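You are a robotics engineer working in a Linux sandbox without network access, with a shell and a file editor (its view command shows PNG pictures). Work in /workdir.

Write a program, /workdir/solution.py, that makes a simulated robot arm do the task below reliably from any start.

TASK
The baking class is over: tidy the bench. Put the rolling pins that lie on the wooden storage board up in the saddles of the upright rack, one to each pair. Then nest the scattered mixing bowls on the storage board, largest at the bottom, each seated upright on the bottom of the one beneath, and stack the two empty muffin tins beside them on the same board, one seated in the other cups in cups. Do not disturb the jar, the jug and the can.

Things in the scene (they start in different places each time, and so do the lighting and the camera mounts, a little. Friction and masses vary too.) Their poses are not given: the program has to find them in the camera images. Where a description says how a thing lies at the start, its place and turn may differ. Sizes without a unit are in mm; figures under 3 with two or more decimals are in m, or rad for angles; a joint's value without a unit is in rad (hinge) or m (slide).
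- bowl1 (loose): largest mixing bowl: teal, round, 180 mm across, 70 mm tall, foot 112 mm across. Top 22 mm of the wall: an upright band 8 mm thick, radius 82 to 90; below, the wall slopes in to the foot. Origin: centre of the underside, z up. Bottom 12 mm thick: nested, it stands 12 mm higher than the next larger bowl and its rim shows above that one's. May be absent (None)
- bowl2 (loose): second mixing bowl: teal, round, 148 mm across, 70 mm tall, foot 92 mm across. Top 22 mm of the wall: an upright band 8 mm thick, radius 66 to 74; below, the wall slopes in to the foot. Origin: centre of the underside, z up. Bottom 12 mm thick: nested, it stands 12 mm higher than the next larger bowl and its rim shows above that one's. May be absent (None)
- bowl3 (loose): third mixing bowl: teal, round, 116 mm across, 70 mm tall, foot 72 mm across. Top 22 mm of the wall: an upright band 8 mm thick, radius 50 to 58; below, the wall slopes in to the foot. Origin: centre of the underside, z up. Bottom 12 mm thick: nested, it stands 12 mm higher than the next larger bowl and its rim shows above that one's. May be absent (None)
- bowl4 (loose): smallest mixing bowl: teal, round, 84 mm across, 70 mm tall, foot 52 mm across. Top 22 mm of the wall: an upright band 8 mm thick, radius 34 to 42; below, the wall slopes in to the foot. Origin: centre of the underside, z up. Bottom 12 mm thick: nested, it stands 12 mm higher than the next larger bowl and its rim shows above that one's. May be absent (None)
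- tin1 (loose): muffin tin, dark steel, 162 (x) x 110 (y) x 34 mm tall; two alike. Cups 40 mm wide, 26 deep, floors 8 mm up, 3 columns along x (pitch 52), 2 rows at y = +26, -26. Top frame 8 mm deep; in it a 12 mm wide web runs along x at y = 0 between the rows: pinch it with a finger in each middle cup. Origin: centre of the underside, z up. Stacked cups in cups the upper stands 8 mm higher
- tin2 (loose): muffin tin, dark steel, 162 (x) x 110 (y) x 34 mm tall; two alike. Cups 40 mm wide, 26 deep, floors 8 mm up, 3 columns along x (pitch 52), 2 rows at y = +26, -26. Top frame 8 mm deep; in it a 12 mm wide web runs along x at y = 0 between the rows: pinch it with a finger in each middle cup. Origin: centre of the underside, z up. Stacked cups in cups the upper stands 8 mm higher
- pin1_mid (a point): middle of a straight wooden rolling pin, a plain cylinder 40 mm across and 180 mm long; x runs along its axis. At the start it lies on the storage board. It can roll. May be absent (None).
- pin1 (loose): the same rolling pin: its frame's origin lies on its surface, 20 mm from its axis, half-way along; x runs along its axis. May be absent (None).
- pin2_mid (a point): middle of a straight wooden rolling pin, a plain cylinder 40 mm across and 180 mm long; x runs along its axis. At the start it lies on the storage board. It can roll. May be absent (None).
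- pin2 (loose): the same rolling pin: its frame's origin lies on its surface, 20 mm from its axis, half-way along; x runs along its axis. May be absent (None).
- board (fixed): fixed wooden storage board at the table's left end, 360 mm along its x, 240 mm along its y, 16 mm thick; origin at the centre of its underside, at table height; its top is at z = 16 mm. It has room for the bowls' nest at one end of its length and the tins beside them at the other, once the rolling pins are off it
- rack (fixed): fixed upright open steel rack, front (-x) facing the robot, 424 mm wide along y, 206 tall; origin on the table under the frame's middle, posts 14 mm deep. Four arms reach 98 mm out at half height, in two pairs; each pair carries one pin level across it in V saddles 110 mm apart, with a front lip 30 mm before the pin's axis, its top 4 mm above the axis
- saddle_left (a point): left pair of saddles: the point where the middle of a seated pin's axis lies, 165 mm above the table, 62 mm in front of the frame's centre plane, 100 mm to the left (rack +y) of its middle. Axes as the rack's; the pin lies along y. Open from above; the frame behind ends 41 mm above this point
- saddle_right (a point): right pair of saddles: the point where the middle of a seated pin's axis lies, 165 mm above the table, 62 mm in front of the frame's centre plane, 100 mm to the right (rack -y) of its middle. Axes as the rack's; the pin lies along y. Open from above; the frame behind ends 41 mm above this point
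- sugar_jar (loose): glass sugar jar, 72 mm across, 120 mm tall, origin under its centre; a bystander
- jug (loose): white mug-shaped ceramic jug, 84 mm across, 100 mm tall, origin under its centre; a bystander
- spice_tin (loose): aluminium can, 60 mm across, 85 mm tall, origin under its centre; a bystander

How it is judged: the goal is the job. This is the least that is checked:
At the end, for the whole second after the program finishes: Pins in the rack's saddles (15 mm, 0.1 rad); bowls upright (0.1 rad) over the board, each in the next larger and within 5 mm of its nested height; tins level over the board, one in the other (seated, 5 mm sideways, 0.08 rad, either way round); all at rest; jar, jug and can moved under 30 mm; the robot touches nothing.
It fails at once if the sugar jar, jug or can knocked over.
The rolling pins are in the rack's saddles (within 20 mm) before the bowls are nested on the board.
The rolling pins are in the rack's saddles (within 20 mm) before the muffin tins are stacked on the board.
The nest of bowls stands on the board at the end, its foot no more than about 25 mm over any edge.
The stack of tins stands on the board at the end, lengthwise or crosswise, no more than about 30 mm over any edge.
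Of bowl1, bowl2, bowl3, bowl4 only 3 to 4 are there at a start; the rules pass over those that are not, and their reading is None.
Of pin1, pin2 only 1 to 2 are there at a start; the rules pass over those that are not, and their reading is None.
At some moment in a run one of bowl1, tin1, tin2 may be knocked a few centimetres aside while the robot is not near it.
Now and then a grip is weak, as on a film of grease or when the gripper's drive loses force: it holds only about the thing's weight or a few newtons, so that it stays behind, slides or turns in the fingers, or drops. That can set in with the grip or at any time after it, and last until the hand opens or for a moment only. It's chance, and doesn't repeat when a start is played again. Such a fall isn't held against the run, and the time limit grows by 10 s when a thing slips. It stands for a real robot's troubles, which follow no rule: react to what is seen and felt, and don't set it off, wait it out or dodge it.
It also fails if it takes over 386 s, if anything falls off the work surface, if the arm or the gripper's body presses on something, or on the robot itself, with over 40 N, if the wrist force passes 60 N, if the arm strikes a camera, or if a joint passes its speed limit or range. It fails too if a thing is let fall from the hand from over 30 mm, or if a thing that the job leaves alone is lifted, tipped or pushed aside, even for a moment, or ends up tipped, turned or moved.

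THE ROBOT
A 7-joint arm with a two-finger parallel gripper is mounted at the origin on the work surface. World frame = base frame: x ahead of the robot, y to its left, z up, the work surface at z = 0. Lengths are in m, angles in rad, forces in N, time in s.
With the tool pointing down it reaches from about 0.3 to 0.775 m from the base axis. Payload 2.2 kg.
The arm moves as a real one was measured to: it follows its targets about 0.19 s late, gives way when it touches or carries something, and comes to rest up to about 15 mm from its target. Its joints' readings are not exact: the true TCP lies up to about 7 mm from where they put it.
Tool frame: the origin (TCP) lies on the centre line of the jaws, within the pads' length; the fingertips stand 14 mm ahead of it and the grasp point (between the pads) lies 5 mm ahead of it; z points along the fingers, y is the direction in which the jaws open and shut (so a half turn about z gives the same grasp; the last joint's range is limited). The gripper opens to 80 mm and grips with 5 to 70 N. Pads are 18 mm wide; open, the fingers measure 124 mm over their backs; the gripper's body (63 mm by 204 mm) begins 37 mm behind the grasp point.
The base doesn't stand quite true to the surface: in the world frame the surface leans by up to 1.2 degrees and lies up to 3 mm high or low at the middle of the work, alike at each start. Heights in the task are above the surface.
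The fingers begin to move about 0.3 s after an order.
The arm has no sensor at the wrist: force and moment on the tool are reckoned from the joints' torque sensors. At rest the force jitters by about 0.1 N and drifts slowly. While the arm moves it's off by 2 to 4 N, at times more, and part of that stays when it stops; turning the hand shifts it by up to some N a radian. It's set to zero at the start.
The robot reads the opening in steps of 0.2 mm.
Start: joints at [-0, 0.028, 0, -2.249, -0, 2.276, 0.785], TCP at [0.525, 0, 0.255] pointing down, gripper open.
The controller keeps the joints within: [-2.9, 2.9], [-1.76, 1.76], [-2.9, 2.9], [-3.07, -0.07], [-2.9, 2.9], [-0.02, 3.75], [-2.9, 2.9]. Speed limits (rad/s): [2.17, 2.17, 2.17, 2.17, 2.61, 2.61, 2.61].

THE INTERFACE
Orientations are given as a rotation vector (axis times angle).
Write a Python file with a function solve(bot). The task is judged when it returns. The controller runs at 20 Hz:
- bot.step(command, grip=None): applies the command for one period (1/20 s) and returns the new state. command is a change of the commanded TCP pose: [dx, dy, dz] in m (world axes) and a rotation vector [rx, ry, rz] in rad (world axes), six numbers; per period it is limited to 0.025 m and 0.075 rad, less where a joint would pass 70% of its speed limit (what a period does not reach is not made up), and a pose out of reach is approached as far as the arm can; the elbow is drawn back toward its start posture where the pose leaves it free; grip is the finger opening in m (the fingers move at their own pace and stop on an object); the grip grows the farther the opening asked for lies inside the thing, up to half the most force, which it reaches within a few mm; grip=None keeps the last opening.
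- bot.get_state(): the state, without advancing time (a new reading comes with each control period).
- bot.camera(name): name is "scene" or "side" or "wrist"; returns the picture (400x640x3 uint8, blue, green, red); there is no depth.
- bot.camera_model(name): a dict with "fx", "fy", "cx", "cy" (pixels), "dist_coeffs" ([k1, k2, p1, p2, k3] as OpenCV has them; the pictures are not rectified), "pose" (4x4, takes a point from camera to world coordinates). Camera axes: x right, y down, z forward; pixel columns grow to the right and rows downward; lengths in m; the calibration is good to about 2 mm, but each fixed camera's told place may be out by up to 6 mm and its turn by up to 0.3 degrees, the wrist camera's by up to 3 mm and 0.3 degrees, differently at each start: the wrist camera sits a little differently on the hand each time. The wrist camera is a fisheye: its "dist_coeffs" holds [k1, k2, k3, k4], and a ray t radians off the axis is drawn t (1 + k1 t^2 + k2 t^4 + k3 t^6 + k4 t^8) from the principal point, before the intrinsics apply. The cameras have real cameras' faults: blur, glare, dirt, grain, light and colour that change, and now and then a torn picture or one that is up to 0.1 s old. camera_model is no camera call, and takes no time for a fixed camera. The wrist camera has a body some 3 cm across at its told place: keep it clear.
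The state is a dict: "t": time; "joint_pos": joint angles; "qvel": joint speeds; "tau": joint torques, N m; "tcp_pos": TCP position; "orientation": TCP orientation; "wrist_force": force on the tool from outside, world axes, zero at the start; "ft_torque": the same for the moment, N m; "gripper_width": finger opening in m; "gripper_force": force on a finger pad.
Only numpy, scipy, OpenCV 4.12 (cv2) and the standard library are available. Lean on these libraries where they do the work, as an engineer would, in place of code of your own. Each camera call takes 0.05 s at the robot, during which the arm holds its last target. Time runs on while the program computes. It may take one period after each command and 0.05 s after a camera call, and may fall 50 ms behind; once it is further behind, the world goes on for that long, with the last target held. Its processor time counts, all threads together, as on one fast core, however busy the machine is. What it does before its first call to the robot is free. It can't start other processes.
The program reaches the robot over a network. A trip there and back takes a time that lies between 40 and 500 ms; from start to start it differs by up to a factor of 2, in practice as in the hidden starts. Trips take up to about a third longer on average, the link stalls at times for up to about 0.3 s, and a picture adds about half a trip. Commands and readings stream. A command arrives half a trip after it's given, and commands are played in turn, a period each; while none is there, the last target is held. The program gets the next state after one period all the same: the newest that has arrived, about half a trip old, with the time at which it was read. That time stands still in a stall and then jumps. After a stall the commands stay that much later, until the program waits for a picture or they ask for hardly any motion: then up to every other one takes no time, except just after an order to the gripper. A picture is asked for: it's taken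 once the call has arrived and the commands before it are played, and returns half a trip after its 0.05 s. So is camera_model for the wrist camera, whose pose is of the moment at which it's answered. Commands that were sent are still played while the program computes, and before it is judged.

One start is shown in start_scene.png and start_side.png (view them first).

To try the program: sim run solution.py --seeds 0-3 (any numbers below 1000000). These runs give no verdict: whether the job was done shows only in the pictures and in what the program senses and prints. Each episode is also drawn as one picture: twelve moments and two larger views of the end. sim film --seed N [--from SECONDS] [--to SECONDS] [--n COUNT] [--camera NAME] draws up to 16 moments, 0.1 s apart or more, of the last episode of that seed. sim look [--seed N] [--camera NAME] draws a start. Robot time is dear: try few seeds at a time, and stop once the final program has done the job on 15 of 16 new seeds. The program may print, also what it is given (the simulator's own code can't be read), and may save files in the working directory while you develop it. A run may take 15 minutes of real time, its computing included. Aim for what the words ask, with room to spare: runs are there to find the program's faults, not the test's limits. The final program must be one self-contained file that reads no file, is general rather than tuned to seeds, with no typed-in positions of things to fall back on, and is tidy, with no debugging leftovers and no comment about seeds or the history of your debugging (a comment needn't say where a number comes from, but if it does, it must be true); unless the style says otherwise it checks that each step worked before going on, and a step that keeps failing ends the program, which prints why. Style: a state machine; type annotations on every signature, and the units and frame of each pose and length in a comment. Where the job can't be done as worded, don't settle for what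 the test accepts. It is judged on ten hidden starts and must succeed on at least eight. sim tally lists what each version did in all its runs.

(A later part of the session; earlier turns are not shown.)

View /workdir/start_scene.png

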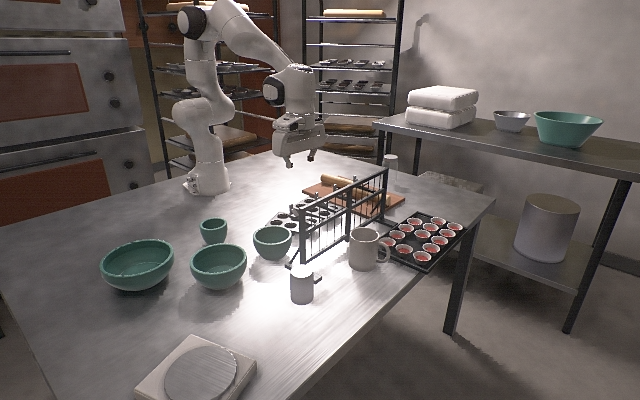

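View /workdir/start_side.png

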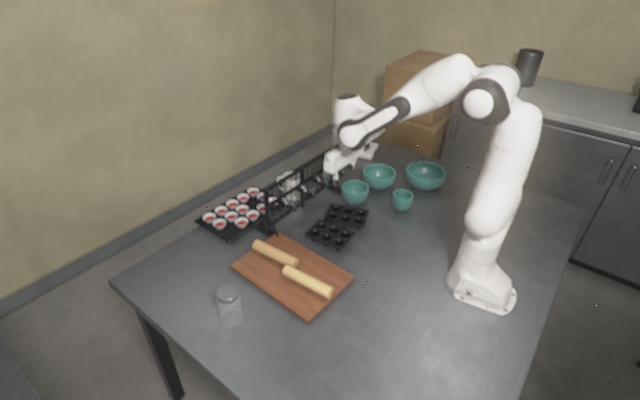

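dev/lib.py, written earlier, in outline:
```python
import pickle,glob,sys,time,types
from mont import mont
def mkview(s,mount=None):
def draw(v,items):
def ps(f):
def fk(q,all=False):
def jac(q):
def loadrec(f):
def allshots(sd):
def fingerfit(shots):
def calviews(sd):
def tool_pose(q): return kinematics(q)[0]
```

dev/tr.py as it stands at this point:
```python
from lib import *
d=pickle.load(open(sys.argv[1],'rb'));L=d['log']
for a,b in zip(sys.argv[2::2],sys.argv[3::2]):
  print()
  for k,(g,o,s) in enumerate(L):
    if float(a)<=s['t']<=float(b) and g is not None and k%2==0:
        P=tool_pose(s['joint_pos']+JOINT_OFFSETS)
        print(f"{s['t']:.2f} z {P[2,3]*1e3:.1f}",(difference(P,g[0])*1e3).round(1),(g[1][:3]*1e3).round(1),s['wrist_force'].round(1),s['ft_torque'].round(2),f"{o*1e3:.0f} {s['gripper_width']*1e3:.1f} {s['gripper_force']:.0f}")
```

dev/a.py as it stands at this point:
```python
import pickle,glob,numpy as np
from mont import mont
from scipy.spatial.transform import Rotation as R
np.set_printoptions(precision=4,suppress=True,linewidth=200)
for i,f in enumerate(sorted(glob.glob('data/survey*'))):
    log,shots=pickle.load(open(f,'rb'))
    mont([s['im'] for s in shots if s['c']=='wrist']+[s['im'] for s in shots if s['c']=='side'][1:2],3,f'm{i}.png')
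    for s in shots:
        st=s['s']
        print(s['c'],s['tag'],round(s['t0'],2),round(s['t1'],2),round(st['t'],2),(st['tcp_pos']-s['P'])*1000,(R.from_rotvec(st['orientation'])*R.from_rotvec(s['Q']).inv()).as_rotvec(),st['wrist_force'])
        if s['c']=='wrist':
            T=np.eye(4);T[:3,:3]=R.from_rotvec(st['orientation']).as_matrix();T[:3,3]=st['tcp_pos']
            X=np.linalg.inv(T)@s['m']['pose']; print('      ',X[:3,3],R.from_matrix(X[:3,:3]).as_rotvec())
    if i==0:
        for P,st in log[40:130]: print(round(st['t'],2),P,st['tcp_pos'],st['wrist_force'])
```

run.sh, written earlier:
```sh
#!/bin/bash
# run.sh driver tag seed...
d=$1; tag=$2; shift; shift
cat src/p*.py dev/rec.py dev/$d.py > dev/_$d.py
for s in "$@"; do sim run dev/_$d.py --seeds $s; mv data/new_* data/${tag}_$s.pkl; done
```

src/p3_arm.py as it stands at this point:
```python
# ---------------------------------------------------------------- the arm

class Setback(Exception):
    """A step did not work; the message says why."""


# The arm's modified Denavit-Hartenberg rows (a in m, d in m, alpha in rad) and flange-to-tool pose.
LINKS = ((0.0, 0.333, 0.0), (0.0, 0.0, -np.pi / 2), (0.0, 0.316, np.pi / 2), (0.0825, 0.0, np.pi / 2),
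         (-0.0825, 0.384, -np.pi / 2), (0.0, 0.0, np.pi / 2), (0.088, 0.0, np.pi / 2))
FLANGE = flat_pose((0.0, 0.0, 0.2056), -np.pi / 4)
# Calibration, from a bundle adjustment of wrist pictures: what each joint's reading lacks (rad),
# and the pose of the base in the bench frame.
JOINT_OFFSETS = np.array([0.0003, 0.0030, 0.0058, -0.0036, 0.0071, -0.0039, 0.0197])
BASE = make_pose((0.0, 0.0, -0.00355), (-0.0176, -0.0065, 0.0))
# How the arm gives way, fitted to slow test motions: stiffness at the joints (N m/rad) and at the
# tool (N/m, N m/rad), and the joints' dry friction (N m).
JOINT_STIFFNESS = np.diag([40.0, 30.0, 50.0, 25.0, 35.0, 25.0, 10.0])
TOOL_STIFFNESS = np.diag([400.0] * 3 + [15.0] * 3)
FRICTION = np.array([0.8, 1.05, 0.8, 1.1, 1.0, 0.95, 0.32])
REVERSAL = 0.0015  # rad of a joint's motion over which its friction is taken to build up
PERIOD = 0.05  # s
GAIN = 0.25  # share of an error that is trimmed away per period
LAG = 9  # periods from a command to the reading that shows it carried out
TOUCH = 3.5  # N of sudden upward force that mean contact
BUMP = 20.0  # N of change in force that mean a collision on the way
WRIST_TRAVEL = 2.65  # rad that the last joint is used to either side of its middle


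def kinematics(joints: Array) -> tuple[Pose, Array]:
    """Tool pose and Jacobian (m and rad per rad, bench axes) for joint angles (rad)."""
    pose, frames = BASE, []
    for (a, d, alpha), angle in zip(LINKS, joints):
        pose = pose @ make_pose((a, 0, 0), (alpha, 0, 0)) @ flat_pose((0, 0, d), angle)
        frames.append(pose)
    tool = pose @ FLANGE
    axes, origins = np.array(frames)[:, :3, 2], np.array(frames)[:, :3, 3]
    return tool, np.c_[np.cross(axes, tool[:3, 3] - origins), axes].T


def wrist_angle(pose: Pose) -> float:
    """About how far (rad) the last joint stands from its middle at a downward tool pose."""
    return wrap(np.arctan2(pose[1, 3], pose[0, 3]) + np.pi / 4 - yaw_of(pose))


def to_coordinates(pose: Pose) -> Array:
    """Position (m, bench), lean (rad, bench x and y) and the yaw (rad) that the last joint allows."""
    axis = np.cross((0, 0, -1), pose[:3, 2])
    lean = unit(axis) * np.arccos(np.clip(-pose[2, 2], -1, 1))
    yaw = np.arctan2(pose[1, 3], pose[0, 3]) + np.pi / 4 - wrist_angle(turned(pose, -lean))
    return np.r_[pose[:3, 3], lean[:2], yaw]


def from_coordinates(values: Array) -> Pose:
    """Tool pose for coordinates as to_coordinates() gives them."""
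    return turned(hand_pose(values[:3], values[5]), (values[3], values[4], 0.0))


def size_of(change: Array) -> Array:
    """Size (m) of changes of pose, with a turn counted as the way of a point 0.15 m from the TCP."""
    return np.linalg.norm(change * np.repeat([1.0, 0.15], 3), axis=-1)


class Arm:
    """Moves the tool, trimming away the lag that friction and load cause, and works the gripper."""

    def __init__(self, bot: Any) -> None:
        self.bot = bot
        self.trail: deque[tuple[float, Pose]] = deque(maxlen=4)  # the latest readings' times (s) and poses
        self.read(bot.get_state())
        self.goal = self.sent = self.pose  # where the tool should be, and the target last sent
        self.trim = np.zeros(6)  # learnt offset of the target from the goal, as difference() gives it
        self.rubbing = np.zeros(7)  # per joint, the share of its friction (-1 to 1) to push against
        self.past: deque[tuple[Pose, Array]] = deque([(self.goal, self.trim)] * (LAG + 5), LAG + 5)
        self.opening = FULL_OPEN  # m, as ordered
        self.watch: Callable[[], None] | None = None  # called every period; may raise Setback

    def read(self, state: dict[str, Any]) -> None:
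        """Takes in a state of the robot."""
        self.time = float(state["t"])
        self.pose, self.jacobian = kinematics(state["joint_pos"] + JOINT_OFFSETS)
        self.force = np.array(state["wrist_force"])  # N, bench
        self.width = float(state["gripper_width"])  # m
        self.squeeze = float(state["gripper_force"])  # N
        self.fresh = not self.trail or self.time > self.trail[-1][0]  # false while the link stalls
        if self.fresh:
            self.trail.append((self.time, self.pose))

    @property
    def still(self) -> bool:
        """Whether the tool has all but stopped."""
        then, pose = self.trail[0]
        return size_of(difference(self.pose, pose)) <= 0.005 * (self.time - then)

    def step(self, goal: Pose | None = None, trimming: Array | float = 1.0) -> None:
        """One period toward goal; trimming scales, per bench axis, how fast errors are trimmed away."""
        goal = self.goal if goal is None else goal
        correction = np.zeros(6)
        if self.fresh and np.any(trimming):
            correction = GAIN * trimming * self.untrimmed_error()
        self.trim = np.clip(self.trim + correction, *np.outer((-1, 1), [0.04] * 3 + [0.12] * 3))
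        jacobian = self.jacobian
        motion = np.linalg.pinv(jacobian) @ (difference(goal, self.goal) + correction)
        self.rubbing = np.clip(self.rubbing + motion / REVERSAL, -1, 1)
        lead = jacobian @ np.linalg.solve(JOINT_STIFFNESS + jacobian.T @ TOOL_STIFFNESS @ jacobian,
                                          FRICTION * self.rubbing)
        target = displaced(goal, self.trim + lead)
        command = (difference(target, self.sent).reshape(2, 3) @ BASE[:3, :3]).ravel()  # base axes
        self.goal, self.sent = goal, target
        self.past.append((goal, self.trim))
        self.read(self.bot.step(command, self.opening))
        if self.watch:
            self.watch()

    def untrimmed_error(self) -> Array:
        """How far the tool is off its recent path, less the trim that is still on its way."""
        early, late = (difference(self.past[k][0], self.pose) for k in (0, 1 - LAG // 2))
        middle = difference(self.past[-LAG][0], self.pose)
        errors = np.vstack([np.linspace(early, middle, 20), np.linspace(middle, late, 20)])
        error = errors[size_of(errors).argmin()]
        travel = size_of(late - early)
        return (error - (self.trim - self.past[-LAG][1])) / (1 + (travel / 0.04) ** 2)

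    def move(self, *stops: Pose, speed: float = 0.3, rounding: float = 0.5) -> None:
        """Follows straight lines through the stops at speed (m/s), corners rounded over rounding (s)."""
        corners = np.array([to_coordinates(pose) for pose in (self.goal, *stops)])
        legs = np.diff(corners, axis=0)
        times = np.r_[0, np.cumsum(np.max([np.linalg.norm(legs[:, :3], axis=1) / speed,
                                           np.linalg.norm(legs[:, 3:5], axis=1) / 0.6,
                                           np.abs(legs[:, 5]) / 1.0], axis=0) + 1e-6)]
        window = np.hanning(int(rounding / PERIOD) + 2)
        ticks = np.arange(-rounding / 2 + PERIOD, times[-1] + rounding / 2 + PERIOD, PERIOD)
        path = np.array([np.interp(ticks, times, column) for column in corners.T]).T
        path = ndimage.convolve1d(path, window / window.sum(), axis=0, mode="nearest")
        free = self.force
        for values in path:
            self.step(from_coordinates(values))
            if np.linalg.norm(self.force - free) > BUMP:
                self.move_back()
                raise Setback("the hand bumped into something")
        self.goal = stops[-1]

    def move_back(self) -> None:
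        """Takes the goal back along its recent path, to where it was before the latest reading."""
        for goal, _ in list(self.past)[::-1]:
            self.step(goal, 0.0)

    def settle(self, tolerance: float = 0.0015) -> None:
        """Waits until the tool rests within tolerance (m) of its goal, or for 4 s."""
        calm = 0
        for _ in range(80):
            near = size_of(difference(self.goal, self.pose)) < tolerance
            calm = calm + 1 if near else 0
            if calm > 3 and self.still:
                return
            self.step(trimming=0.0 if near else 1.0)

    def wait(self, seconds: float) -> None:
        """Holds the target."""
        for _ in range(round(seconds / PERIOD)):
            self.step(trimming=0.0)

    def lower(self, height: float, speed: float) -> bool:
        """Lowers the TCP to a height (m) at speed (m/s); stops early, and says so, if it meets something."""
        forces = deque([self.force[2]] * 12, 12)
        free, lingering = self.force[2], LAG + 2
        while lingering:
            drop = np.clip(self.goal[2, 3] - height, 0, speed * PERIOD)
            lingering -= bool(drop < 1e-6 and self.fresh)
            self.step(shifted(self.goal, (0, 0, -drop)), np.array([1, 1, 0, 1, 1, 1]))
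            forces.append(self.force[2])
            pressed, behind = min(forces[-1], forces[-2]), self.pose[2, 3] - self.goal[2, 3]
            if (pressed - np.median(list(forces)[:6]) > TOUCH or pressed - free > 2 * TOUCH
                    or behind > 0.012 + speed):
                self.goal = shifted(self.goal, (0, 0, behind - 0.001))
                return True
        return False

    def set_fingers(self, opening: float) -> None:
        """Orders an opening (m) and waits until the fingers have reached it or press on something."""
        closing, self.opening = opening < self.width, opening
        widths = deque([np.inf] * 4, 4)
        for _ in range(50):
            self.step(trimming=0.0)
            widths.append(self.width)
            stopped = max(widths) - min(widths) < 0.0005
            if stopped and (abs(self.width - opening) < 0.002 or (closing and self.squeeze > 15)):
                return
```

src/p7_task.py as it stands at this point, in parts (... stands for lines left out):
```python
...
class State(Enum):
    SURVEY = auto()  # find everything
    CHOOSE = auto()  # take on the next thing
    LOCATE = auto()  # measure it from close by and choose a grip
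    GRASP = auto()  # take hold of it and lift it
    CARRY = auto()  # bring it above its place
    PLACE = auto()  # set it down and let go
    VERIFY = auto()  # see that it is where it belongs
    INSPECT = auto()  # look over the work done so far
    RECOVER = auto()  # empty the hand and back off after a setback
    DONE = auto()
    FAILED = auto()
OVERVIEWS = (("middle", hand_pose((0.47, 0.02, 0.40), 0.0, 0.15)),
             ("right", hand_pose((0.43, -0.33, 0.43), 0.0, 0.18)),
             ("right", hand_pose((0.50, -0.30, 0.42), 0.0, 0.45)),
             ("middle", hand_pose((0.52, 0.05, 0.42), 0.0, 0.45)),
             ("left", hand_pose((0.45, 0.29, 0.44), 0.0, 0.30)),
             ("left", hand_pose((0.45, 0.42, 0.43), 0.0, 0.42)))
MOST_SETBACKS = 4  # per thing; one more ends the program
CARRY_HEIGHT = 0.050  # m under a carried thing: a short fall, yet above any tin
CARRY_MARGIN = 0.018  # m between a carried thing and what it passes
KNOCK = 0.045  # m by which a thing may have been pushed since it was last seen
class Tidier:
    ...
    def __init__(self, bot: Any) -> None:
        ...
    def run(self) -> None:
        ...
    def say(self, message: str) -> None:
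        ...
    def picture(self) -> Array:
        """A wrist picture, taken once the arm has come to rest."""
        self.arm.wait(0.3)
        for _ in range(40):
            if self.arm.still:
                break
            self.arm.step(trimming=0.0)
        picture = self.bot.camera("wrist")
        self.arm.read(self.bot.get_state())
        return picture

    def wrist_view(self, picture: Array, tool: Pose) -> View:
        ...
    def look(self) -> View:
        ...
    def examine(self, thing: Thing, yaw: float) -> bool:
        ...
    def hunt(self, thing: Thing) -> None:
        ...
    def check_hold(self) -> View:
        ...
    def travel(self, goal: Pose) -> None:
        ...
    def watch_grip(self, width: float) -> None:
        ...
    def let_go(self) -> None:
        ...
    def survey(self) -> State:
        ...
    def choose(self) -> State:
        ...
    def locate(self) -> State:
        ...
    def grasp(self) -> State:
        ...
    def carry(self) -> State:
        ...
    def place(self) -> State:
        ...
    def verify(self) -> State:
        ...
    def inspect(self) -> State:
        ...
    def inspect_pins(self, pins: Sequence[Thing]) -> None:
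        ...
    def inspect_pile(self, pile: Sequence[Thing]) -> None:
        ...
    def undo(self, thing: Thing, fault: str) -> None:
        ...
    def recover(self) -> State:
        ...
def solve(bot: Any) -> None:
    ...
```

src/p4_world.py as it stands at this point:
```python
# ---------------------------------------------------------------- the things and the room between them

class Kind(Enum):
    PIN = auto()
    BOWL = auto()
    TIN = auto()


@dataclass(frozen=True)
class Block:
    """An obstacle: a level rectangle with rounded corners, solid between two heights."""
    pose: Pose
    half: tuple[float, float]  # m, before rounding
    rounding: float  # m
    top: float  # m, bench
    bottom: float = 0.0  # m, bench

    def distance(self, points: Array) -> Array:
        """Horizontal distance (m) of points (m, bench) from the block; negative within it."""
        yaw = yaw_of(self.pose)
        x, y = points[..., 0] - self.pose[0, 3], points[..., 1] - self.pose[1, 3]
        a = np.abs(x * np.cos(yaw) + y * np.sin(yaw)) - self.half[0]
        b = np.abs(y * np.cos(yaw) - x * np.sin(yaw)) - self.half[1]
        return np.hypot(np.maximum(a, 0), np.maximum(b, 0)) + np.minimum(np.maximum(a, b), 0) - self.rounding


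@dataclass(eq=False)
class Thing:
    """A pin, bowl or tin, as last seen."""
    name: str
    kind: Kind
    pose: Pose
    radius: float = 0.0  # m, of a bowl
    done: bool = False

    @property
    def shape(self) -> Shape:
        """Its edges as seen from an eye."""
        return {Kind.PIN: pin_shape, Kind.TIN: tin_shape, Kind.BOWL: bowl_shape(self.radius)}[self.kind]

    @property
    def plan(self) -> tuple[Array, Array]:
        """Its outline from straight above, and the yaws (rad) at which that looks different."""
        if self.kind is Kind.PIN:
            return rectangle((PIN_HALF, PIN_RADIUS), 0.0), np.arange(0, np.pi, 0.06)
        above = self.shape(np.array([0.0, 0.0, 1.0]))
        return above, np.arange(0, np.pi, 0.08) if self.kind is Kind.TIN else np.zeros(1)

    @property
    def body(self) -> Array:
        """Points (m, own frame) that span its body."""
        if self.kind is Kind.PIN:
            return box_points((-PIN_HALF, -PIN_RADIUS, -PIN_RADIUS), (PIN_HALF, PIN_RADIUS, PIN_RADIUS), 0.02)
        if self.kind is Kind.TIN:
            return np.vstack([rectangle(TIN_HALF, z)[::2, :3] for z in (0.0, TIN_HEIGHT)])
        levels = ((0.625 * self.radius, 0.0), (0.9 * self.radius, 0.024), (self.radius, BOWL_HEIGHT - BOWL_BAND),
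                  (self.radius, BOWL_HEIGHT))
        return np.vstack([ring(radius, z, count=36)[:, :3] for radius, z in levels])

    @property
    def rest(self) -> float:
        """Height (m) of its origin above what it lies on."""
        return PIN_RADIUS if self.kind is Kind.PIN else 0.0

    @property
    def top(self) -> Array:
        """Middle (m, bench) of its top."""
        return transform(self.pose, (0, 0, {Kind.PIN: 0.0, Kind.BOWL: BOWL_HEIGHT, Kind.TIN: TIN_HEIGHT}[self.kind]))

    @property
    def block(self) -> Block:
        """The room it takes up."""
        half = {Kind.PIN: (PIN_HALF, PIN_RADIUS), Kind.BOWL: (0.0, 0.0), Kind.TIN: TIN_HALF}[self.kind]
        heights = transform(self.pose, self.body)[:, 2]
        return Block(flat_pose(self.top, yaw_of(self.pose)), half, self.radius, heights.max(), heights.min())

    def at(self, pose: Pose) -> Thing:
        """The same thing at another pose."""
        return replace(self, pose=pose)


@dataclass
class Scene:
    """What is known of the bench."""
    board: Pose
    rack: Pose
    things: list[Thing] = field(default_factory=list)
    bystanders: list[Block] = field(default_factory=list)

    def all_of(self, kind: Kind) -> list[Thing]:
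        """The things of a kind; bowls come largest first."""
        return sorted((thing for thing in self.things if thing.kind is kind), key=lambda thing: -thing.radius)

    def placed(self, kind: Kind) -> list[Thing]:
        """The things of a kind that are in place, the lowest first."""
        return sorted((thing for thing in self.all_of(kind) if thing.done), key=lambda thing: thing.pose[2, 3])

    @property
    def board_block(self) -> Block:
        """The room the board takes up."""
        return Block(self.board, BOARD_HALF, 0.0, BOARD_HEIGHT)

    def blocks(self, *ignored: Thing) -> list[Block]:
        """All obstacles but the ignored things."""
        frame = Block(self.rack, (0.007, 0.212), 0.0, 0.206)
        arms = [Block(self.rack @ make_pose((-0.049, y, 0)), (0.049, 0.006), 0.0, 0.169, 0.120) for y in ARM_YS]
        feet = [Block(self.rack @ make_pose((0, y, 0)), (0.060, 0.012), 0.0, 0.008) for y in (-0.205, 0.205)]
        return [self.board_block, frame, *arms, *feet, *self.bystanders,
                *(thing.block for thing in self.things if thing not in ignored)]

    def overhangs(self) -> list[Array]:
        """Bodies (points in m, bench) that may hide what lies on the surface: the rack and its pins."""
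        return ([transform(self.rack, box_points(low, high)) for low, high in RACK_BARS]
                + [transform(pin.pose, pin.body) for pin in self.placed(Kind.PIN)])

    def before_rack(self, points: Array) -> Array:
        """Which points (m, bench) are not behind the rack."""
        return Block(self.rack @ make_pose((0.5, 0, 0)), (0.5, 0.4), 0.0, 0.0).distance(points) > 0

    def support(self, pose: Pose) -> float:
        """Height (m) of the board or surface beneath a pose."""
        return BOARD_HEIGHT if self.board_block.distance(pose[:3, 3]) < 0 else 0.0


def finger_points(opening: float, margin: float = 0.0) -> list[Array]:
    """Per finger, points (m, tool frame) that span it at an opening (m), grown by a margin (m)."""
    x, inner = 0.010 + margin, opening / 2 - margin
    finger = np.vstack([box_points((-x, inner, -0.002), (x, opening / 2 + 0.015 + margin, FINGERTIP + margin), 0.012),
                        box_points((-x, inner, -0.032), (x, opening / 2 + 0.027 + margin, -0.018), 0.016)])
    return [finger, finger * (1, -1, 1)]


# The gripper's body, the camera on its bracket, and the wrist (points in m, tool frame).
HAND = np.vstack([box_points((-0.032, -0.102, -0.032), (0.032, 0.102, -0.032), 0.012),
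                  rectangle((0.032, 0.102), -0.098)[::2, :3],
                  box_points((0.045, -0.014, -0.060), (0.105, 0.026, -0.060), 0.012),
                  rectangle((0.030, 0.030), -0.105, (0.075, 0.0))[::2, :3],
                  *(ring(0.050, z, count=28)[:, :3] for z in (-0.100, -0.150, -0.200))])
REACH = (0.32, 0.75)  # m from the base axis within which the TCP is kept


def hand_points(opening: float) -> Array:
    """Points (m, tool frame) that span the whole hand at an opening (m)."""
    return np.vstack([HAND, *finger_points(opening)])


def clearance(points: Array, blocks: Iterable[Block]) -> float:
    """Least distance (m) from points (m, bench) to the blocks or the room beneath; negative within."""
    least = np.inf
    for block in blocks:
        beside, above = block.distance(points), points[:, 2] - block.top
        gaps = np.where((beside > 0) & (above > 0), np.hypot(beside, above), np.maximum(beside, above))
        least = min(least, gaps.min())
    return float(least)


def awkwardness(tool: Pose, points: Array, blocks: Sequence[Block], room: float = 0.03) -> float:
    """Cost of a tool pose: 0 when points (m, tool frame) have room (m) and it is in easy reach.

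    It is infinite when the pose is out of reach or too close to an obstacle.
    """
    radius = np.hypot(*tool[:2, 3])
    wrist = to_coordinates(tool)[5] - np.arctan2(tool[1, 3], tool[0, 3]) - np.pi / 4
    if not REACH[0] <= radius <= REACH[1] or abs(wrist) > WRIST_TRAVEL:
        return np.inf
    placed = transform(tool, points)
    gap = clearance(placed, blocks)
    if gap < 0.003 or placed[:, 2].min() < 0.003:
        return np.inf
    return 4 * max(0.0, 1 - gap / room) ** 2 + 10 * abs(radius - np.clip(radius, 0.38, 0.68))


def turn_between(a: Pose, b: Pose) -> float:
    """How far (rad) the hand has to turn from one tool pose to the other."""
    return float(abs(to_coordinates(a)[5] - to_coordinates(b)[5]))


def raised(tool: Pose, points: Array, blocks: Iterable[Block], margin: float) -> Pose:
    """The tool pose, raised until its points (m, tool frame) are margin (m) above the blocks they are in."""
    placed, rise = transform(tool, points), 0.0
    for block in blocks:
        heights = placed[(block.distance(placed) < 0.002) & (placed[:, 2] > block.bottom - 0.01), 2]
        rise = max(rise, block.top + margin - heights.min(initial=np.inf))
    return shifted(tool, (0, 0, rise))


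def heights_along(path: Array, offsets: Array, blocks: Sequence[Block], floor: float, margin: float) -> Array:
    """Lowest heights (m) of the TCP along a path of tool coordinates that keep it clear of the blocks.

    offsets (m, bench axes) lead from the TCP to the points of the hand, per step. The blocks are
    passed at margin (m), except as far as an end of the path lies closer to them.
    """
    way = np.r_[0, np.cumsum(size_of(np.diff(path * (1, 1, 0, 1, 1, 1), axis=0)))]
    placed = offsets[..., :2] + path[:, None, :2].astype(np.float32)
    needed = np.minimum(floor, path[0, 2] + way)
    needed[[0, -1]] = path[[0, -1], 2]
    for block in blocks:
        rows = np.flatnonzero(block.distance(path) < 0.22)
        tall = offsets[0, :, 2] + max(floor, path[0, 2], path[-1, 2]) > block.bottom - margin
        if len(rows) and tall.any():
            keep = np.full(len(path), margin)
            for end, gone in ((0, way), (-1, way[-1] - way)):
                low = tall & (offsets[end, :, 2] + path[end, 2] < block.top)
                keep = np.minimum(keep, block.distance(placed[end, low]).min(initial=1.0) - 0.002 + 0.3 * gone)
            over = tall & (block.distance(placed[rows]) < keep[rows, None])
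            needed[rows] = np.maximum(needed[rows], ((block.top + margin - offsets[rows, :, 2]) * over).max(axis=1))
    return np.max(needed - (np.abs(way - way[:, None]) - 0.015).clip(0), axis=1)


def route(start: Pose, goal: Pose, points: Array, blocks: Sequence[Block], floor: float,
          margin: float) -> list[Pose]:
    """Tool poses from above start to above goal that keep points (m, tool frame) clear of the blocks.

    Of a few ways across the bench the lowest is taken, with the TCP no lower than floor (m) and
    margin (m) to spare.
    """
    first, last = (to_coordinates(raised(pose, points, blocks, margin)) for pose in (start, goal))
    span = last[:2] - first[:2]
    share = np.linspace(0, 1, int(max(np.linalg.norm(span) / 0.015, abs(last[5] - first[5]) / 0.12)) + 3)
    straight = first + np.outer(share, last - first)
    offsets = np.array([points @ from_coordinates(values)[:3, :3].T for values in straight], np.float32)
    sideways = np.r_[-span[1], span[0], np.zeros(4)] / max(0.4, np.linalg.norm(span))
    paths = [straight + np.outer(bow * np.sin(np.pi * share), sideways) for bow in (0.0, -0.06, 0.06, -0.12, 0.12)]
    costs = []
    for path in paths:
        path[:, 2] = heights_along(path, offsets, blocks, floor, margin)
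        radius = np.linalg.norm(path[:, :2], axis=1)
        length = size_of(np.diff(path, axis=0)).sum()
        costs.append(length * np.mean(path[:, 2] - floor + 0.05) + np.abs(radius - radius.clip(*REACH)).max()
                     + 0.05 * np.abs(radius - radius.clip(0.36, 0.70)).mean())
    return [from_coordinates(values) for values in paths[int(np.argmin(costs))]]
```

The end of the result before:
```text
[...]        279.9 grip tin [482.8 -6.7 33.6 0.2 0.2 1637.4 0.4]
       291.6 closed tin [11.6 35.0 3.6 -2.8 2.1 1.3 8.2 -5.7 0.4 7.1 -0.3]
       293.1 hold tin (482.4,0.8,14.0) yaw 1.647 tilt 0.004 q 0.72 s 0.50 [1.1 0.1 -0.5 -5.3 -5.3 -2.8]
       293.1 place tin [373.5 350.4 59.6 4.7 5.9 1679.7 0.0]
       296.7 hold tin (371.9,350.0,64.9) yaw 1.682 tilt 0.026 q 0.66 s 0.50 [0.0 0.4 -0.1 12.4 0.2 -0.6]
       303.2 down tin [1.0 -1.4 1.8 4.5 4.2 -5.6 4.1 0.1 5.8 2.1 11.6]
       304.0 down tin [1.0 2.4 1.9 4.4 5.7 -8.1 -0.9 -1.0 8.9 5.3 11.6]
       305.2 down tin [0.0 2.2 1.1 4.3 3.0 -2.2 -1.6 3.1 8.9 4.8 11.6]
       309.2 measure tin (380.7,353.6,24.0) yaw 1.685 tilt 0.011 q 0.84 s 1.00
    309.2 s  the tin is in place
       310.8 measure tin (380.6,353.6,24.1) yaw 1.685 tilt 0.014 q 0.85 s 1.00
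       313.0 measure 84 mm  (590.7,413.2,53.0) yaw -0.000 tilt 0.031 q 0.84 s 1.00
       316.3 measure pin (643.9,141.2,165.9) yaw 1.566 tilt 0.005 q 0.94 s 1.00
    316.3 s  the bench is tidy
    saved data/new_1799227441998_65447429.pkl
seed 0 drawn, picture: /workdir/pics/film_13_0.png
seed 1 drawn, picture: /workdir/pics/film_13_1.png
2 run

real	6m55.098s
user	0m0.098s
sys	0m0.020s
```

```bash
cd /workdir; cat > dev/pl.py <<'E'
from lib import *
d=pickle.load(open(sys.argv[1],'rb'));L=[l for l in d['log'] if l[0] is not None]
a,b=float(sys.argv[2]),float(sys.argv[3]);L=[l for l in L if a<=l[2]['t']<=b]
t=np.array([l[2]['t'] for l in L]);P=[tool_pose(l[2]['joint_pos']+JOINT_OFFSETS) for l in L]
E=np.array([difference(p,l[0][0]) for p,l in zip(P,L)]);T=np.array([l[0][1] for l in L]);Q=np.array([l[2]['joint_pos'] for l in L]);F=np.array([l[2]['wrist_force'] for l in L])
rows=[('err pos mm',E[:,:3]*1e3,12),('err rot mrad',E[:,3:]*1e3,30),('trim mm',T[:,:3]*1e3,12),('qd',np.array([l[2]['qvel'] for l in L])*1e3,120),('force',F-F[0],12),('width,squeeze',np.array([(l[2]['gripper_width']*1e3,l[2]['gripper_force']) for l in L]),45)]
im=np.full((200*len(rows),1600,3),255,np.uint8);cols=[(0,0,255),(0,160,0),(255,0,0),(0,160,255),(200,0,200),(160,160,0),(0,0,0)]
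for r,(n,Y,s) in enumerate(rows):
    y0=200*r+100;cv2.line(im,(0,y0),(1600,y0),(180,180,180));cv2.putText(im,f'{n} +-{s}',(5,y0-85),0,.5,(0,0,0))
    for k in range(int(a)+1,int(b)+1): x=int((k-a)/(b-a)*1600);cv2.line(im,(x,y0-100),(x,y0+100),(230,230,230));cv2.putText(im,str(k),(x,y0+95),0,.35,(0,0,0))
    for j in range(Y.shape[1]): cv2.polylines(im,[np.c_[(t-a)/(b-a)*1600,y0-Y[:,j].clip(-s,s)/s*98].astype(np.int32)],False,cols[j],1,cv2.LINE_AA)
cv2.imwrite(sys.argv[4] if len(sys.argv)>4 else 'm.png',im)
E
python3 dev/pl.py data/r_1.pkl 114 146; python3 dev/tr.py data/r_1.pkl 65 67.5
```

View /workdir/m.png

```text

65.02 z 131.0 [ 34.7 -50.6 -52.3  -1.2   4.4   2.1] [-3.6 -6.   3.4] [ 0.   6.7 -1.9] [0.06 0.13 0.03] 0 7.7 35
65.12 z 145.4 [ 39.7 -55.  -40.9  -1.    5.6   3.2] [-3.6 -6.2  3.6] [ 0.9  7.2 -1.7] [ 0.09  0.15 -0.04] 0 7.7 35
65.22 z 160.7 [ 44.6 -59.8 -26.1  -5.3  -1.1   3.7] [-3.8 -6.3  3.6] [ 1.1  6.9 -1. ] [ 0.05  0.08 -0.04] 0 7.7 35
65.32 z 172.7 [ 47.3 -64.5 -14.1  -7.8  -4.8   3.5] [-4.1 -6.5  3.5] [ 0.9  7.7 -1.5] [ 0.02  0.1  -0.03] 0 7.7 35
65.42 z 181.5 [ 46.7 -66.9  -5.3  -7.4  -2.7   3. ] [-4.4 -6.7  3.5] [ 0.8  6.9 -0.6] [ 0.08  0.14 -0.03] 0 7.7 35
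65.52 z 185.4 [ 44.4 -68.7  -1.4  -7.4   1.    1.6] [-4.6 -6.8  3.5] [-0.2  3.5 -0.6] [-0.81  0.24 -0.5 ] 0 7.9 35
65.62 z 187.0 [ 39.4 -76.4   0.2 -15.1  -0.9 -19. ] [-4.7 -6.9  3.5] [-0.8 -0.1 -0.2] [-1.56  0.4  -0.77] 0 8.4 37
65.71 z 186.7 [ 36.7 -86.3  -0.1 -16.4  -0.  -29.2] [-4.4 -6.7  3.4] [-1.3 -2.  -0.7] [-1.44  0.44 -0.73] 0 8.7 37
65.82 z 185.9 [ 31.5 -88.9  -0.8 -14.8   3.2 -35.5] [-4.  -6.4  3.4] [-3.3  0.5 -0.4] [-1.29  0.64 -0.66] 0 10.2 38
65.92 z 185.6 [ 24.3 -80.6  -0.6 -14.2   5.7 -43.3] [-3.7 -6.2  3.5] [-2.4 -0.9 -0.4] [-1.42  0.68 -0.88] 0 11.8 40
66.03 z 185.8 [ 14.7 -60.6  -0.5 -15.7   6.1 -46.9] [-3.7 -6.2  3.5] [-7.7  0.2  1. ] [-1.22  1.82 -0.63] 0 11.9 35
66.12 z 183.8 [  2.1 -39.5  -2.5 -14.2  18.7 -33.5] [-3.7 -6.2  3.5] [-1.1  2.7 -2. ] [-0.87  0.38 -0.81] 0 11.8 40
66.21 z 183.9 [ -1.9 -20.3  -2.3 -18.1  16.1 -12.1] [-3.7 -6.2  3.5] [-1.2 11.9 -2.5] [1.01 0.46 0.45] 0 8.2 35
66.33 z 184.8 [ -3.8   0.2  -1.4 -22.3  13.3  11.2] [-3.7 -6.2  3.5] [-0.1 10.1 -1. ] [0.51 0.14 0.06] 0 7.7 35
66.52 z 186.0 [ -5.    3.6  -0.3 -24.5   8.6  15.4] [-3.  -6.7  3.6] [-0.3  7.4 -1.6] [0.12 0.17 0.04] 0 7.7 35
66.62 z 185.9 [ -3.6   1.2   0.  -24.6   7.4  13.6] [-1.3 -7.9  3.7] [ 0.1  8.3 -1.8] [0.13 0.13 0.01] 0 7.7 35
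66.72 z 185.8 [  0.9  -4.9   2.6 -24.7   6.7  12. ] [-0.2 -8.2  3.7] [ 0.2  8.2 -2.5] [ 0.08  0.14 -0.02] 0 7.7 35
66.82 z 185.9 [  8.7 -14.6   9.7 -13.7   3.8   5.9] [-0.5 -7.   3.4] [-0.4  8.5 -2.1] [0.16 0.19 0.02] 0 7.7 35
66.91 z 185.9 [ 18.  -27.2  21.2   0.6  -0.4   0.8] [-0.8 -6.1  3. ] [-0.1  6.9 -1.7] [0.03 0.1  0.04] 0 7.7 35
67.02 z 184.9 [ 25.7 -38.6  34.    9.5  -3.2  -7. ] [-0.4 -5.6  2.8] [ 0.8  7.  -0.5] [ 0.04  0.1  -0.01] 0 7.7 35
67.11 z 181.3 [ 31.2 -47.1  43.3  13.4  -4.7  -8.4] [ 0.  -5.5  3. ] [ 0.7  6.3 -0.6] [0.   0.08 0.01] 0 7.7 35
67.21 z 173.2 [ 32.7 -52.7  44.8  11.2  -4.   -6.8] [ 0.3 -5.3  3.3] [ 0.5  7.1 -0.1] [0.03 0.15 0.  ] 0 7.7 35
67.31 z 161.5 [ 31.3 -56.7  37.9   4.8  -1.1  -4.4] [ 0.3 -5.1  3.5] [-1.1  6.9 -0.7] [0.1  0.19 0.1 ] 0 7.7 35
67.42 z 146.7 [ 27.1 -60.5  24.5   1.4   1.3  -2.8] [ 0.2 -5.   3.7] [ 0.4  7.5 -2.1] [0.08 0.15 0.  ] 0 7.7 35
```

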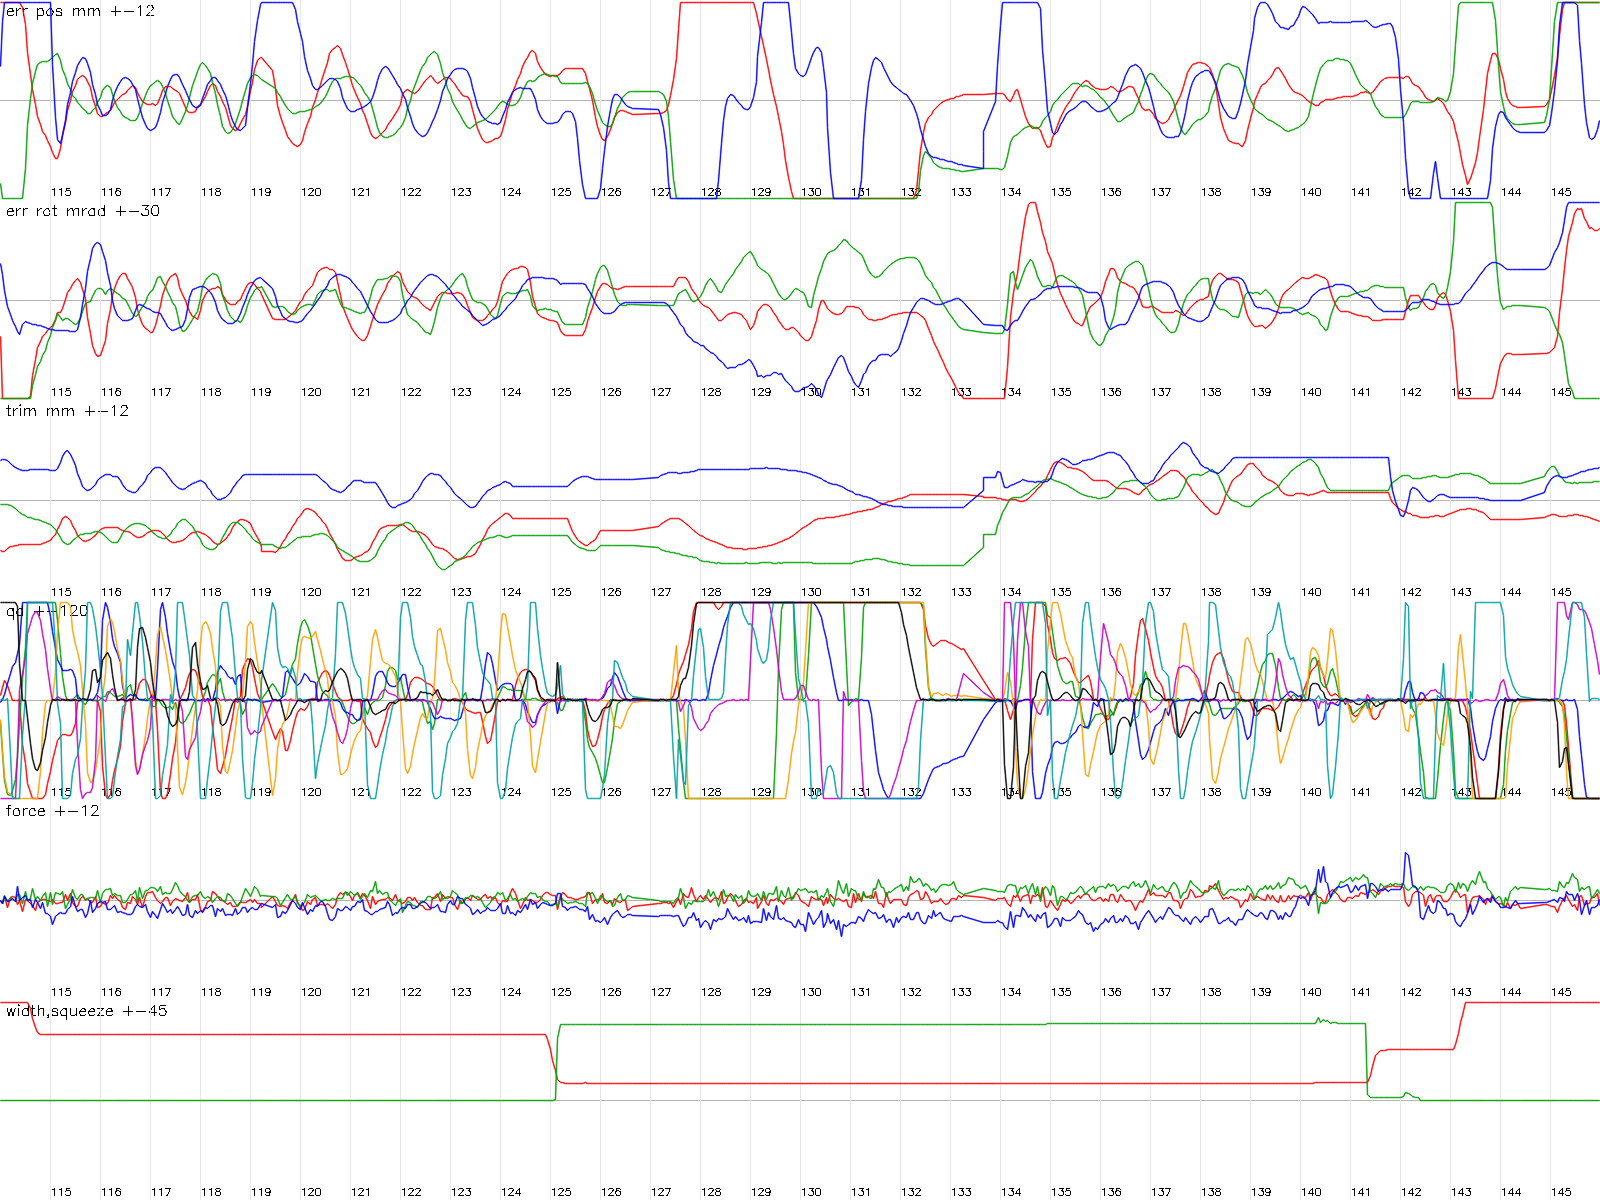

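```bash
cd /workdir; cat > dev/ed.py <<'E'
def sub(f,*pairs):
    s=open(f).read()
    for a,b in pairs:
        assert a in s,(f,a)
        s=s.replace(a,b)
    open(f,'w').write(s)
def between(f,a,b,new):
    s=open(f).read();i=s.index(a);j=s.index(b,i) if b else len(s)
    open(f,'w').write(s[:i]+new+s[j:])
E
python3 - <<'E'
import sys;sys.path.insert(0,'dev')
from ed import *
sub('src/p3_arm.py',("GAIN = 0.25  # share of an error that is trimmed away per period\n",""),("LAG = 9  # periods from a command to the reading that shows it carried out\n","LAG = 0.45  # s from a command to the reading that shows it under way\n"))
between('src/p3_arm.py','class Arm:',None,'''class Arm:
    """Moves the tool, pushing against the joints' friction and trimming what error is left at rest."""

    def __init__(self, bot: Any) -> None:
        self.bot = bot
        self.trail: deque[tuple[float, Pose]] = deque(maxlen=4)  # the latest readings' times (s) and poses
        self.read(bot.get_state())
        self.goal = self.pose  # where the tool should be
        self.sent = displaced(self.pose, self.misreading)  # the controller's target, as it reckons poses
        self.trim = np.zeros(6)  # learnt offset of the target from the goal, as difference() gives it
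        self.rubbing = np.zeros(7)  # per joint, the share of its friction (-1 to 1) to push against
        self.opening = FULL_OPEN  # m, as ordered
        self.watch: Callable[[], None] | None = None  # called every period; may raise Setback

    def read(self, state: dict[str, Any]) -> None:
        """Takes in a state of the robot."""
        self.time = float(state["t"])
        self.pose, self.jacobian = kinematics(state["joint_pos"] + JOINT_OFFSETS)
        self.misreading = -self.jacobian @ JOINT_OFFSETS  # the controller's pose less the true one
        self.force = np.array(state["wrist_force"])  # N, bench
        self.width = float(state["gripper_width"])  # m
        self.squeeze = float(state["gripper_force"])  # N
        if not self.trail or self.time > self.trail[-1][0]:
            self.trail.append((self.time, self.pose))

    def step(self, goal: Pose | None = None, correction: Array | float = 0.0) -> None:
        """One period toward goal, with a correction (as difference() gives it) added to the trim."""
        goal, jacobian = self.goal if goal is None else goal, self.jacobian
        self.trim = self.trim + correction
        motion = np.linalg.pinv(jacobian) @ (difference(goal, self.goal) + correction)
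        self.rubbing = np.clip(self.rubbing + motion / REVERSAL, -1, 1)
        lead = jacobian @ np.linalg.solve(JOINT_STIFFNESS + jacobian.T @ TOOL_STIFFNESS @ jacobian,
                                          FRICTION * self.rubbing)
        target = displaced(goal, self.trim + lead + self.misreading)
        command = (difference(target, self.sent).reshape(2, 3) @ BASE[:3, :3]).ravel()  # base axes
        self.goal, self.sent = goal, target
        self.read(self.bot.step(command, self.opening))
        if self.watch:
            self.watch()

    def wait(self, seconds: float) -> None:
        """Holds the target until the readings are that much later."""
        until = self.time + seconds
        while self.time < until:
            self.step()

    def rest(self) -> None:
        """Waits until the commands given have been carried out and the tool has all but stopped."""
        self.wait(LAG)
        for _ in range(40):
            then, pose = self.trail[0]
            if size_of(difference(self.pose, pose)) <= 0.006 * (self.time - then):
                return
            self.step()

    def settle(self, tolerance: float) -> None:
        """Corrects the tool, a few times at most, until it rests within tolerance (m) of its goal."""
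        self.rest()
        for _ in range(5):
            error = difference(self.goal, self.pose)
            dbg(None, "err", None, None, None, error) if VERBOSE else 0
            if size_of(error) < tolerance:
                return
            for _ in range(3):
                self.step(correction=error.clip(-0.03, 0.03) / 3)
            self.rest()

    def move(self, *stops: Pose, speed: float = 0.3, rounding: float = 0.5) -> None:
        """Follows straight lines through the stops at speed (m/s), corners rounded over rounding (s)."""
        corners = np.array([to_coordinates(pose) for pose in (self.goal, *stops)])
        legs = np.diff(corners, axis=0)
        times = np.r_[0, np.cumsum(np.max([np.linalg.norm(legs[:, :3], axis=1) / speed,
                                           np.linalg.norm(legs[:, 3:5], axis=1) / 0.6,
                                           np.abs(legs[:, 5]) / 1.0], axis=0) + 1e-6)]
        window = np.hanning(int(rounding / PERIOD) + 2)
        ticks = np.arange(-rounding / 2 + PERIOD, times[-1] + rounding / 2 + PERIOD, PERIOD)
        path = np.array([np.interp(ticks, times, column) for column in corners.T]).T
        path = ndimage.convolve1d(path, window / window.sum(), axis=0, mode="nearest")
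        free = self.force
        for count, values in enumerate(path):
            self.step(from_coordinates(values))
            if np.linalg.norm(self.force - free) > BUMP:
                for earlier in path[count::-1][:round(2 * LAG / PERIOD)]:
                    self.step(from_coordinates(earlier))
                raise Setback("the hand bumped into something")
        self.goal = stops[-1]

    def lower(self, height: float, speed: float) -> bool:
        """Lowers the TCP to a height (m) at speed (m/s); stops early, and says so, if it meets something."""
        forces = deque([self.force[2]] * 20, 20)
        sent_at = self.time
        while self.time < sent_at + LAG:
            drop = np.clip(self.goal[2, 3] - height, 0, speed * PERIOD)
            sent_at = self.time if drop > 1e-6 else sent_at
            self.step(shifted(self.goal, (0, 0, -drop)))
            forces.append(self.force[2])
            pressed, behind = min(forces[-1], forces[-2]), self.pose[2, 3] - self.goal[2, 3]
            if pressed - np.median(list(forces)[:10]) > TOUCH or behind > 0.012 + speed:
                self.goal = shifted(self.goal, (0, 0, behind))
                return True
        return False

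    def set_fingers(self, opening: float) -> None:
        """Orders an opening (m) and waits until the fingers have reached it or press on something."""
        closing, self.opening = opening < self.width, opening
        widths = deque([np.inf] * 4, 4)
        for _ in range(50):
            self.step()
            widths.append(self.width)
            stopped = max(widths) - min(widths) < 0.0005
            if stopped and (abs(self.width - opening) < 0.002 or (closing and self.squeeze > 15)):
                return


''')
between('src/p7_task.py','        self.arm.wait(0.3)\n','        picture = self.bot',"        self.arm.rest()\n")
sub('src/p4_world.py',('''            over = tall & (block.distance(placed[rows]) < keep[rows, None])
''','''            over = block.distance(placed[rows]) < keep[rows, None]
            over &= (over & tall).any()
'''))
E
cat > dev/servo.py <<'E'
VERBOSE=True;ERR=[]
def dbg(a,b,c,d,e,x): ERR.append(size_of(x))
def solve(bot):
    global FRICTION,REVERSAL
    bot=Rec(bot);a=Arm(bot);bot.arm=a;F0=FRICTION.copy()
    for fs,rev in((1,.002),(.75,.002),(.5,.002)):
        FRICTION=F0*fs;REVERSAL=rev;print(fs,rev)
        for p,y in(((.5,-.3,.19),.8),((.38,-.15,.19),.5),((.52,.39,.19),.8),((.39,.3,.16),1.6)):
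            a.move(hand_pose(np.add(p,(0,0,.06)),y));a.rest();e0=difference(a.pose,a.goal);a.move(hand_pose(p,y),speed=.1,rounding=.4);t=a.time;ERR.clear();a.settle(.0012);ts=a.time-t
            e=[];a.watch=lambda:e.append(np.linalg.norm(difference(a.goal,a.pose)[:2]));a.lower(p[2]-.03,.02);a.watch=None;a.rest()
            print('  ',(e0[:3]*1e3).round(1),round(ts,1),(np.array(ERR)*1e3).round(1),'lat',round(max(e)*1e3,1),(difference(a.pose,a.goal)*1e3).round(1),(a.trim[:3]*1e3).round(1))
    bot.save()
E
echo "VERBOSE=False" >> dev/full.py;echo "VERBOSE=False" >> dev/lib.py; dev/run.sh servo servo 4
```

```text
seed 4: ran (119.29 s)
  peaks (forces smoothed over 0.04 s; joint_speed as a share of its limit): {'wrist_N': 1.69, 'joint_speed': 0.54}
  printed:
    1 0.002
       [ 1.3 -2.4 -3.7] 5.3 [7.  7.4 5.8 5.5 5.2] lat 5.1 [ 0.9  3.6 -0.8 -5.5  4.5  3.3] [2.  0.6 3. ]
       [-1.9  4.3  4.5] 4.3 [5.9 8.8 7.9 5.5 4. ] lat 4.5 [ 0.7  1.9  0.5 -0.8 -0.8  5.5] [ 2.4 -0.6  4.4]
       [ 4.7  0.9 -0.9] 4.2 [6.6 6.3 4.7 6.1 7. ] lat 7.2 [ 3.2 -4.8  0.6  6.5 -1.7 -4.6] [ 3.6 -0.8  4.8]
       [ 3.1 -6.2  3.7] 4.4 [4.2 5.7 4.1 6.1 6. ] lat 6.5 [  2.4  -3.4   0.1   1.6   3.4 -16.3] [3.2 0.2 3.5]
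    0.75 0.002
       [ 4.  -1.  -0.4] 4.1 [4.5 4.6 4.3 5.  3.9] lat 4.7 [ 0.4  3.5  0.9  8.5 -3.5  0.6] [1.1 0.  3.5]
       [-1.1  2.5  4.2] 1.9 [3.7 2.1 0.6] lat 1.6 [ 0.8  1.4  1.8 -1.7 -1.9  2.1] [ 2.1 -1.7  4.2]
       [ 4.  -1.3 -0.9] 4.0 [6.9 4.9 2.6 4.4 2. ] lat 3.0 [-2.6  0.6  0.8 -4.8 -2.2  7.4] [-0.5  2.   3.8]
       [ 0.  -2.7  2.5] 4.3 [3.4 4.3 3.1 3.3 2.9] lat 2.6 [ 0.8 -2.2  0.8 -0.1 -1.6  1.4] [1.9 0.7 3.1]
    0.5 0.002
       [ 1.9  0.6 -0.5] 4.0 [4.2 2.5 4.2 3.7 1.8] lat 3.6 [-2.6  2.4  2.7 10.4  1.5 -4.4] [-1.7 -0.6  4. ]
       [-2.3  0.6  3.9] 1.7 [4.3 2.  0.9] lat 1.4 [ 0.8 -0.7  0.2 -3.8 -0.6  6.4] [ 2.1 -3.3  1.2]
       [ 3.4 -4.  -3.6] 3.7 [8.7 3.3 3.1 1.9 1.3] lat 4.3 [-3.  -2.9  2.5 -9.5 -0.5 -1.4] [-1.9 -0.2  4.1]
       [-0.6 -4.3  2.9] 4.4 [5.  2.9 3.3 2.1 2.3] lat 1.7 [ 0.5 -1.3  0.3 -0.4 -0.2  0.9] [2.2 0.5 1.4]
    saved data/new_1799227604153_0.pkl
seed 4 drawn, picture: /workdir/pics/film_14_4.png
1 run
```

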